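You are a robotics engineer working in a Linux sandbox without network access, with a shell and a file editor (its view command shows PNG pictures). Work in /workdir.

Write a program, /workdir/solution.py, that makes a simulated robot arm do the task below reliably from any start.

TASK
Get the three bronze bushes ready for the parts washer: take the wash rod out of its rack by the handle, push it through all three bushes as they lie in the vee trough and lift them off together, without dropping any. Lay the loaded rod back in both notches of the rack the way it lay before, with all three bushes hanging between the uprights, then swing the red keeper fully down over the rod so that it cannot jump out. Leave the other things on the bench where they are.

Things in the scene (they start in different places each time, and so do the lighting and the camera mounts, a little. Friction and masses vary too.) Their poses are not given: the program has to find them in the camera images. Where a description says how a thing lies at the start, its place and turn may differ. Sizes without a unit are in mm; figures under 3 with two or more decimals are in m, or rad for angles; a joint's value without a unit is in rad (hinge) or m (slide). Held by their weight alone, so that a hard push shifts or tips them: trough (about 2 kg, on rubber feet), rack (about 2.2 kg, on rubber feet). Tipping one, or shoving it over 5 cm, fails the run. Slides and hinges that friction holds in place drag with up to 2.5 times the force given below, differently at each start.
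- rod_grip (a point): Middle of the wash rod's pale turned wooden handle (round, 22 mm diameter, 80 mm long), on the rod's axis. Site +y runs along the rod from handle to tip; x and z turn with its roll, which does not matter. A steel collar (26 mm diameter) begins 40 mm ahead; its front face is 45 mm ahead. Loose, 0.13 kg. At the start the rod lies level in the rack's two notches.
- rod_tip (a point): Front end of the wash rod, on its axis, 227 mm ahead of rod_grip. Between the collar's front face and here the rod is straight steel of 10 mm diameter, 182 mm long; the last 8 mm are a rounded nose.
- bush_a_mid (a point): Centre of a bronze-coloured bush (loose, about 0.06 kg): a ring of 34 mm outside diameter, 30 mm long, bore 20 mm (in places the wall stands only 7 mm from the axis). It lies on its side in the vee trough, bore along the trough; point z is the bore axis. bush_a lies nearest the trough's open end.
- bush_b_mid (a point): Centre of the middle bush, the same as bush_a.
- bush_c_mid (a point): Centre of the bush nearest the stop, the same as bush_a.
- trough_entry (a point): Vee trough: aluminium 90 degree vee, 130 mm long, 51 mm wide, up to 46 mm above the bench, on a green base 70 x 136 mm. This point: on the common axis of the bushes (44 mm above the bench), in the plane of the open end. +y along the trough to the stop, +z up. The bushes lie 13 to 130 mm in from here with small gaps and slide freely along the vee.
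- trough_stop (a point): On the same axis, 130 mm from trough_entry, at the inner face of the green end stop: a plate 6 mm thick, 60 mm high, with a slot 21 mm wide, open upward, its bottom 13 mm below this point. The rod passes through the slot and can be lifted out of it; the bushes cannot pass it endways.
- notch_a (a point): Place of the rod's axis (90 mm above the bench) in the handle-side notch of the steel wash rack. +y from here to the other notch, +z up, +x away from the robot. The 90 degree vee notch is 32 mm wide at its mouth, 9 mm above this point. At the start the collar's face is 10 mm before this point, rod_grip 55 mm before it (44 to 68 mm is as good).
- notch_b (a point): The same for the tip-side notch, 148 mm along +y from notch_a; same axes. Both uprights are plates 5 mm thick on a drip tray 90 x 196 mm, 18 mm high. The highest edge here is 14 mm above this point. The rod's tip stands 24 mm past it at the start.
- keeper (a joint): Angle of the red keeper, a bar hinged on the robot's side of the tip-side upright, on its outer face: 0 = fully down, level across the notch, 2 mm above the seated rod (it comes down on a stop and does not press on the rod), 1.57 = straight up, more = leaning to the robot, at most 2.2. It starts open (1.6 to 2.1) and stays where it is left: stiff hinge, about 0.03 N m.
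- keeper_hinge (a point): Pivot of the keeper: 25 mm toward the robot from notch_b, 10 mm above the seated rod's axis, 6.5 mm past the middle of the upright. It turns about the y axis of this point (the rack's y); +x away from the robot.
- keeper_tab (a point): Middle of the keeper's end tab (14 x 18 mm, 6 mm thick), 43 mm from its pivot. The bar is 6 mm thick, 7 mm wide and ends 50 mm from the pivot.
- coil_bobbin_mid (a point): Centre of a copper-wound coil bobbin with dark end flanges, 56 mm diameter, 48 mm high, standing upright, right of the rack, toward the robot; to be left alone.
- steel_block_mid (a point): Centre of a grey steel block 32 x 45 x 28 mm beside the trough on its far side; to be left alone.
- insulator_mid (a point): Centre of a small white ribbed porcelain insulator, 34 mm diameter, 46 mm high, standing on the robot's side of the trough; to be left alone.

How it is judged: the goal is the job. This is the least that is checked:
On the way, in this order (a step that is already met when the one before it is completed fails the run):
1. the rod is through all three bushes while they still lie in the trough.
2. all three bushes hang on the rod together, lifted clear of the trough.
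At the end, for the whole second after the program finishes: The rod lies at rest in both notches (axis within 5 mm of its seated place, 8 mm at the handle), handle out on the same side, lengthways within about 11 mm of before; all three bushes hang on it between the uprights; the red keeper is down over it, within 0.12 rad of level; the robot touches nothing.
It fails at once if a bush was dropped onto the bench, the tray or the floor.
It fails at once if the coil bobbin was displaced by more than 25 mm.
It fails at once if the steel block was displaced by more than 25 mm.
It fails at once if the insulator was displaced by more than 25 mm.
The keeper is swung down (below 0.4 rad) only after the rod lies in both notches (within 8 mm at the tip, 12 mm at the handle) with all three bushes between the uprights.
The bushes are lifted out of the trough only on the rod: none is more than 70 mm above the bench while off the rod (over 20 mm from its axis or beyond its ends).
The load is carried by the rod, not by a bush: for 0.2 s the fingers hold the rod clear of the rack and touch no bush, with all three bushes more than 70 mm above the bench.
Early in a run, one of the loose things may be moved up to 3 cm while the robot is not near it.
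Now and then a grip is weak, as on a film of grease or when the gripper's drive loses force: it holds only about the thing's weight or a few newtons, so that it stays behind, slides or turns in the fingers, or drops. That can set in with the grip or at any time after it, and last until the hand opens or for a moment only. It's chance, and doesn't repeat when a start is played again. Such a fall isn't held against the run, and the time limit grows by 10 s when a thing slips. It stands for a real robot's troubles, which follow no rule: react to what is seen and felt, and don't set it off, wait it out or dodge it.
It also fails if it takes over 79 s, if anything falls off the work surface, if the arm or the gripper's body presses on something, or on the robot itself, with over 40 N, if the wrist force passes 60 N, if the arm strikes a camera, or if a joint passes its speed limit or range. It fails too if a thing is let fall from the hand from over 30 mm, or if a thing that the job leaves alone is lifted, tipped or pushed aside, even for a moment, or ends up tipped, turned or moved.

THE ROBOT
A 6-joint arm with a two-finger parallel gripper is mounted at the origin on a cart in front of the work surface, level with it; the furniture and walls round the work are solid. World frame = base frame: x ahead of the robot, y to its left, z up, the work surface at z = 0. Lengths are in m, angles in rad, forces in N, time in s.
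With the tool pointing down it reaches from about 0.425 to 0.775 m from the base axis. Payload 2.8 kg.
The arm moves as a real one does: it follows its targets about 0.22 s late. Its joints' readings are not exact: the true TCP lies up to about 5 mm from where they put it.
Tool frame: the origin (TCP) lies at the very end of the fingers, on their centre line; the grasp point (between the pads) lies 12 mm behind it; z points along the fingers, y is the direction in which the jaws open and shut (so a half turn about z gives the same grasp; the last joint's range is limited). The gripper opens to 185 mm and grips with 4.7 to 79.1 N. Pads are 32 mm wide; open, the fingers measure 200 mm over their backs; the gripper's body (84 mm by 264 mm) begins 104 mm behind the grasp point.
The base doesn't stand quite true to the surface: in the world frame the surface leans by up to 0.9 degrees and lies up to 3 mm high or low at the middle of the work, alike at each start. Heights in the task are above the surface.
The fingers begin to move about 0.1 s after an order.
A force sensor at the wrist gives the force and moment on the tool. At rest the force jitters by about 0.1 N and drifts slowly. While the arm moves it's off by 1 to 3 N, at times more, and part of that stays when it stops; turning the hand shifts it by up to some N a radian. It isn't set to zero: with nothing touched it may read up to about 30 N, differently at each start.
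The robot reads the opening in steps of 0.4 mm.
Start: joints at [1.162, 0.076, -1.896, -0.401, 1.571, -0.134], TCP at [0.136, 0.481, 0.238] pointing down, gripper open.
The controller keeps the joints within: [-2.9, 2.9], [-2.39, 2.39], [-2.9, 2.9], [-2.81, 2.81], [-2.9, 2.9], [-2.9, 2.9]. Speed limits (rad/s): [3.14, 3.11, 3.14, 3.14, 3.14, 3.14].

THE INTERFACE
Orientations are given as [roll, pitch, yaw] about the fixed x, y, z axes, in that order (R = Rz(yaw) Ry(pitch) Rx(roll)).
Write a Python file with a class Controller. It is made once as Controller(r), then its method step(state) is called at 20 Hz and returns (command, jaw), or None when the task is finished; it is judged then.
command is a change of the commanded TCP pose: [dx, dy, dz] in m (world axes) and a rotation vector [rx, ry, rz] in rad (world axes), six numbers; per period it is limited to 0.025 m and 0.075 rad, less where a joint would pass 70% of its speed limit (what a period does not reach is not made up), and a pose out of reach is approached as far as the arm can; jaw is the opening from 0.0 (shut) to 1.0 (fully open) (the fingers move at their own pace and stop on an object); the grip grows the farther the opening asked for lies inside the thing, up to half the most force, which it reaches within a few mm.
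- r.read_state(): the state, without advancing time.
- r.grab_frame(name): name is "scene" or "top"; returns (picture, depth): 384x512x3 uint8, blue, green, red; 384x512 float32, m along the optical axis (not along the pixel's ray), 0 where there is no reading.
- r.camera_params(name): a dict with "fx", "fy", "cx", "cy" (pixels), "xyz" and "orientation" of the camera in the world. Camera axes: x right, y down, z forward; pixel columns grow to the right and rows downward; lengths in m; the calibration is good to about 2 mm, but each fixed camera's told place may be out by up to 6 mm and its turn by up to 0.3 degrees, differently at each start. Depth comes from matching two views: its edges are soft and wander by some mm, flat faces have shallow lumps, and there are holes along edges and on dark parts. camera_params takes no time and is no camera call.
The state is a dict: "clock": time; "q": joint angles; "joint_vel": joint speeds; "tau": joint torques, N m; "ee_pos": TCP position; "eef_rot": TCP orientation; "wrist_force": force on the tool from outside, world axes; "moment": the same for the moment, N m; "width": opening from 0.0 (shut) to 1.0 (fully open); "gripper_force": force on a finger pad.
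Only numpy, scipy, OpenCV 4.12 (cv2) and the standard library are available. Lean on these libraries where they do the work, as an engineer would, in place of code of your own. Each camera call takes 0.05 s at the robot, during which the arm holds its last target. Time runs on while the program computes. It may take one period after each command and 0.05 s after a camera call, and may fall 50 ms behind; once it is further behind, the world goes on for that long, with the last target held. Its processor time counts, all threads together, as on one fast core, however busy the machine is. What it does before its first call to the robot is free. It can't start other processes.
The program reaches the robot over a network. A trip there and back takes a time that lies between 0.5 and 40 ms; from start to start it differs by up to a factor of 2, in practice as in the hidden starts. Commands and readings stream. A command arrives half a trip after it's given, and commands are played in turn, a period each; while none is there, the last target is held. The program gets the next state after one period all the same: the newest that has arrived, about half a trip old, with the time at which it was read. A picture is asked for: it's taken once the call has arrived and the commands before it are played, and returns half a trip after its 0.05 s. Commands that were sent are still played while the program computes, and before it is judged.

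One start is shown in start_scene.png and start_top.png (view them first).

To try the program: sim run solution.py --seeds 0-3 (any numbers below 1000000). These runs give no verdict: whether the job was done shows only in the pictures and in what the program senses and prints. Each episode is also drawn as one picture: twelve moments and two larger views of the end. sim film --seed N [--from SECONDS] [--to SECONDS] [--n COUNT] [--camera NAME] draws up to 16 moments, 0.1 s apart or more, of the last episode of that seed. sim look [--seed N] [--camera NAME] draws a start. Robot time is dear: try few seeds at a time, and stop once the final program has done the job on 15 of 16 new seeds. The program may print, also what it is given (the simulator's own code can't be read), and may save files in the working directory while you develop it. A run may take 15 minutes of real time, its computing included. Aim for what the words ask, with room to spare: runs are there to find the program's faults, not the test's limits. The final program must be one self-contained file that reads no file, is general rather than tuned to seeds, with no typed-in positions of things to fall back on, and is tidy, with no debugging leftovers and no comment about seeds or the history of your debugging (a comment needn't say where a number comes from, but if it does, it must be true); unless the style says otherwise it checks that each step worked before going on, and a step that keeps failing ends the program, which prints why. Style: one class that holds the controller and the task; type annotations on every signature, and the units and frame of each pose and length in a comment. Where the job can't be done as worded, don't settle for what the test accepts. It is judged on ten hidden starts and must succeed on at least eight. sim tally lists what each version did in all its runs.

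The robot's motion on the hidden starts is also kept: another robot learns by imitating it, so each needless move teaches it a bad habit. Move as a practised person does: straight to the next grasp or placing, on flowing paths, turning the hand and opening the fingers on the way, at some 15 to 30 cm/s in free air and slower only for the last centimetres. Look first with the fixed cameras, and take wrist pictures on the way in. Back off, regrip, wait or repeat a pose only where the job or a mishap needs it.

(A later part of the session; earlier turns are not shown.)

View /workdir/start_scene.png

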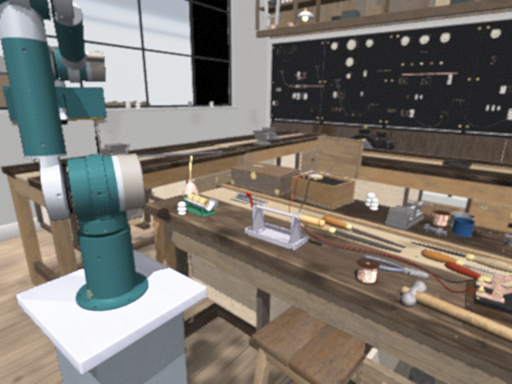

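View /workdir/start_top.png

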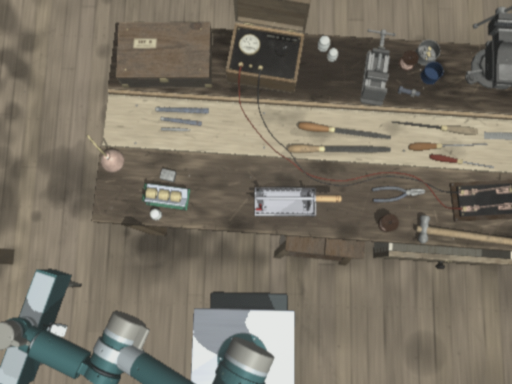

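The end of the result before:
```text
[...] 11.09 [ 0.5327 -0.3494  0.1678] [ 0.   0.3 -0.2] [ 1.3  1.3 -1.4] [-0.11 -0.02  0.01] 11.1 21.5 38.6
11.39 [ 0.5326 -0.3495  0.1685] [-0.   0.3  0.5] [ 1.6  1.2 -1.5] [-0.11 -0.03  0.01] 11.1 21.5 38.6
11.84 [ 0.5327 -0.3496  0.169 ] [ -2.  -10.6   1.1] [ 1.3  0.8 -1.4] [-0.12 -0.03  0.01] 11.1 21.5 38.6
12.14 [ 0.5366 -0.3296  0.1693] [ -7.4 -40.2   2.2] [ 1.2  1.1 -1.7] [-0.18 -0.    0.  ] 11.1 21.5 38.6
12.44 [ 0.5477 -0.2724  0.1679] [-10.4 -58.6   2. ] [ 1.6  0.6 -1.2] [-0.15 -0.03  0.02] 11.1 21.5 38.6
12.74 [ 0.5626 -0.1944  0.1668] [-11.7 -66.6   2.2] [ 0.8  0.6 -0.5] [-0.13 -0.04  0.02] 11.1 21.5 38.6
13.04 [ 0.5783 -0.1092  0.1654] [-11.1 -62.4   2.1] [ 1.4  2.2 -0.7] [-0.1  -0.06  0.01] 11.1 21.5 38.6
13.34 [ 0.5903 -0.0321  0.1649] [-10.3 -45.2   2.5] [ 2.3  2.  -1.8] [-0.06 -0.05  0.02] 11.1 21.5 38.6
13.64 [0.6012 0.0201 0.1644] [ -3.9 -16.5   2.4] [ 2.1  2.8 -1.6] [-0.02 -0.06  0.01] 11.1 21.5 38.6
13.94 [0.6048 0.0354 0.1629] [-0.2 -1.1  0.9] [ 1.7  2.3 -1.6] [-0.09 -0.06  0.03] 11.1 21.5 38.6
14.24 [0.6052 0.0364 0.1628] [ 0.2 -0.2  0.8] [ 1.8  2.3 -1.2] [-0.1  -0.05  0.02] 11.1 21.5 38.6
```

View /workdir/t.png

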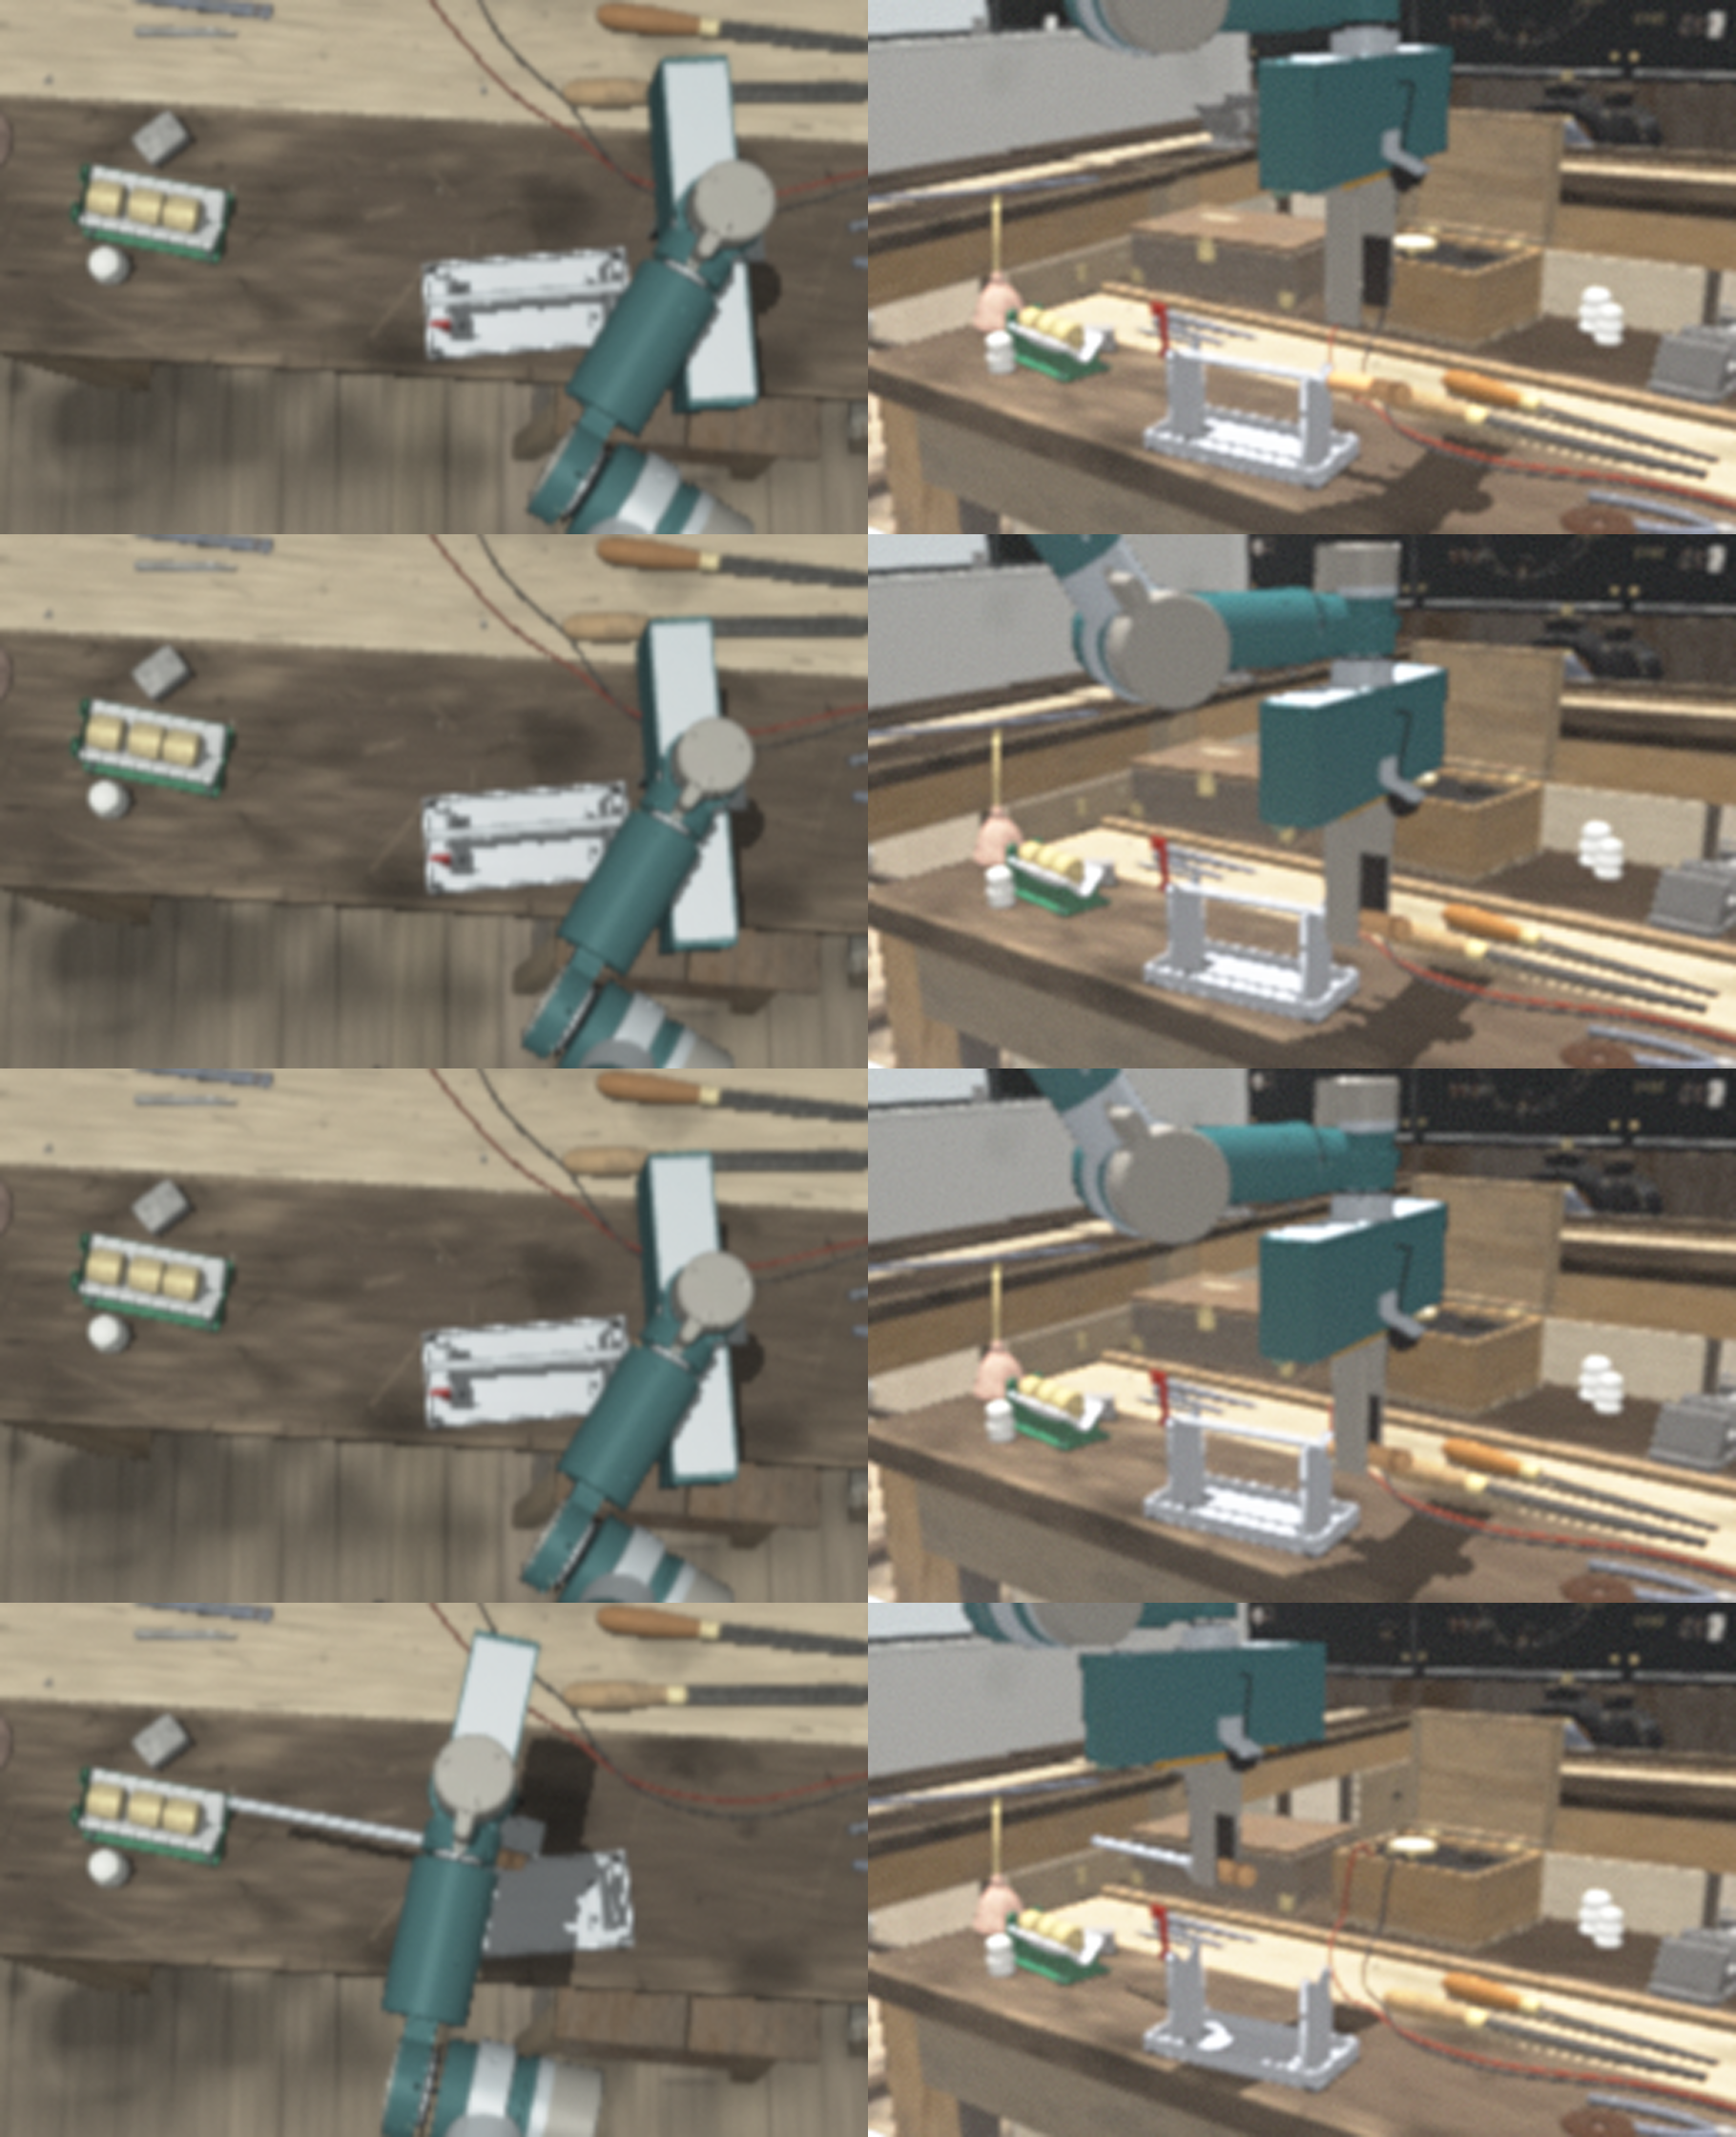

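```bash
cd /workdir; mkdir -p lk; time (for s in $(seq 6 53); do f=$(sim look --seed $s --camera top | awk '{print $2}'); mv $f lk/$s.png; done); python3 - <<'E'
import cv2,numpy as np
ims=[cv2.imread(f'lk/{s}.png') for s in range(6,54)];print(ims[0].shape)
k=ims[0].shape[1]/512
c=[cv2.putText(cv2.resize(i[int(150*k):int(250*k),int(100*k):int(410*k)],(465,150)),str(s+6),(2,145),0,.5,(0,255,255)) for s,i in enumerate(ims)]
cv2.imwrite('t.png',np.vstack([np.hstack(c[i:i+4]) for i in range(0,48,4)]))
E
```

View /workdir/t.png

```text
(384, 512, 3)

real	3m38.415s
user	0m2.344s
sys	0m0.766s
```

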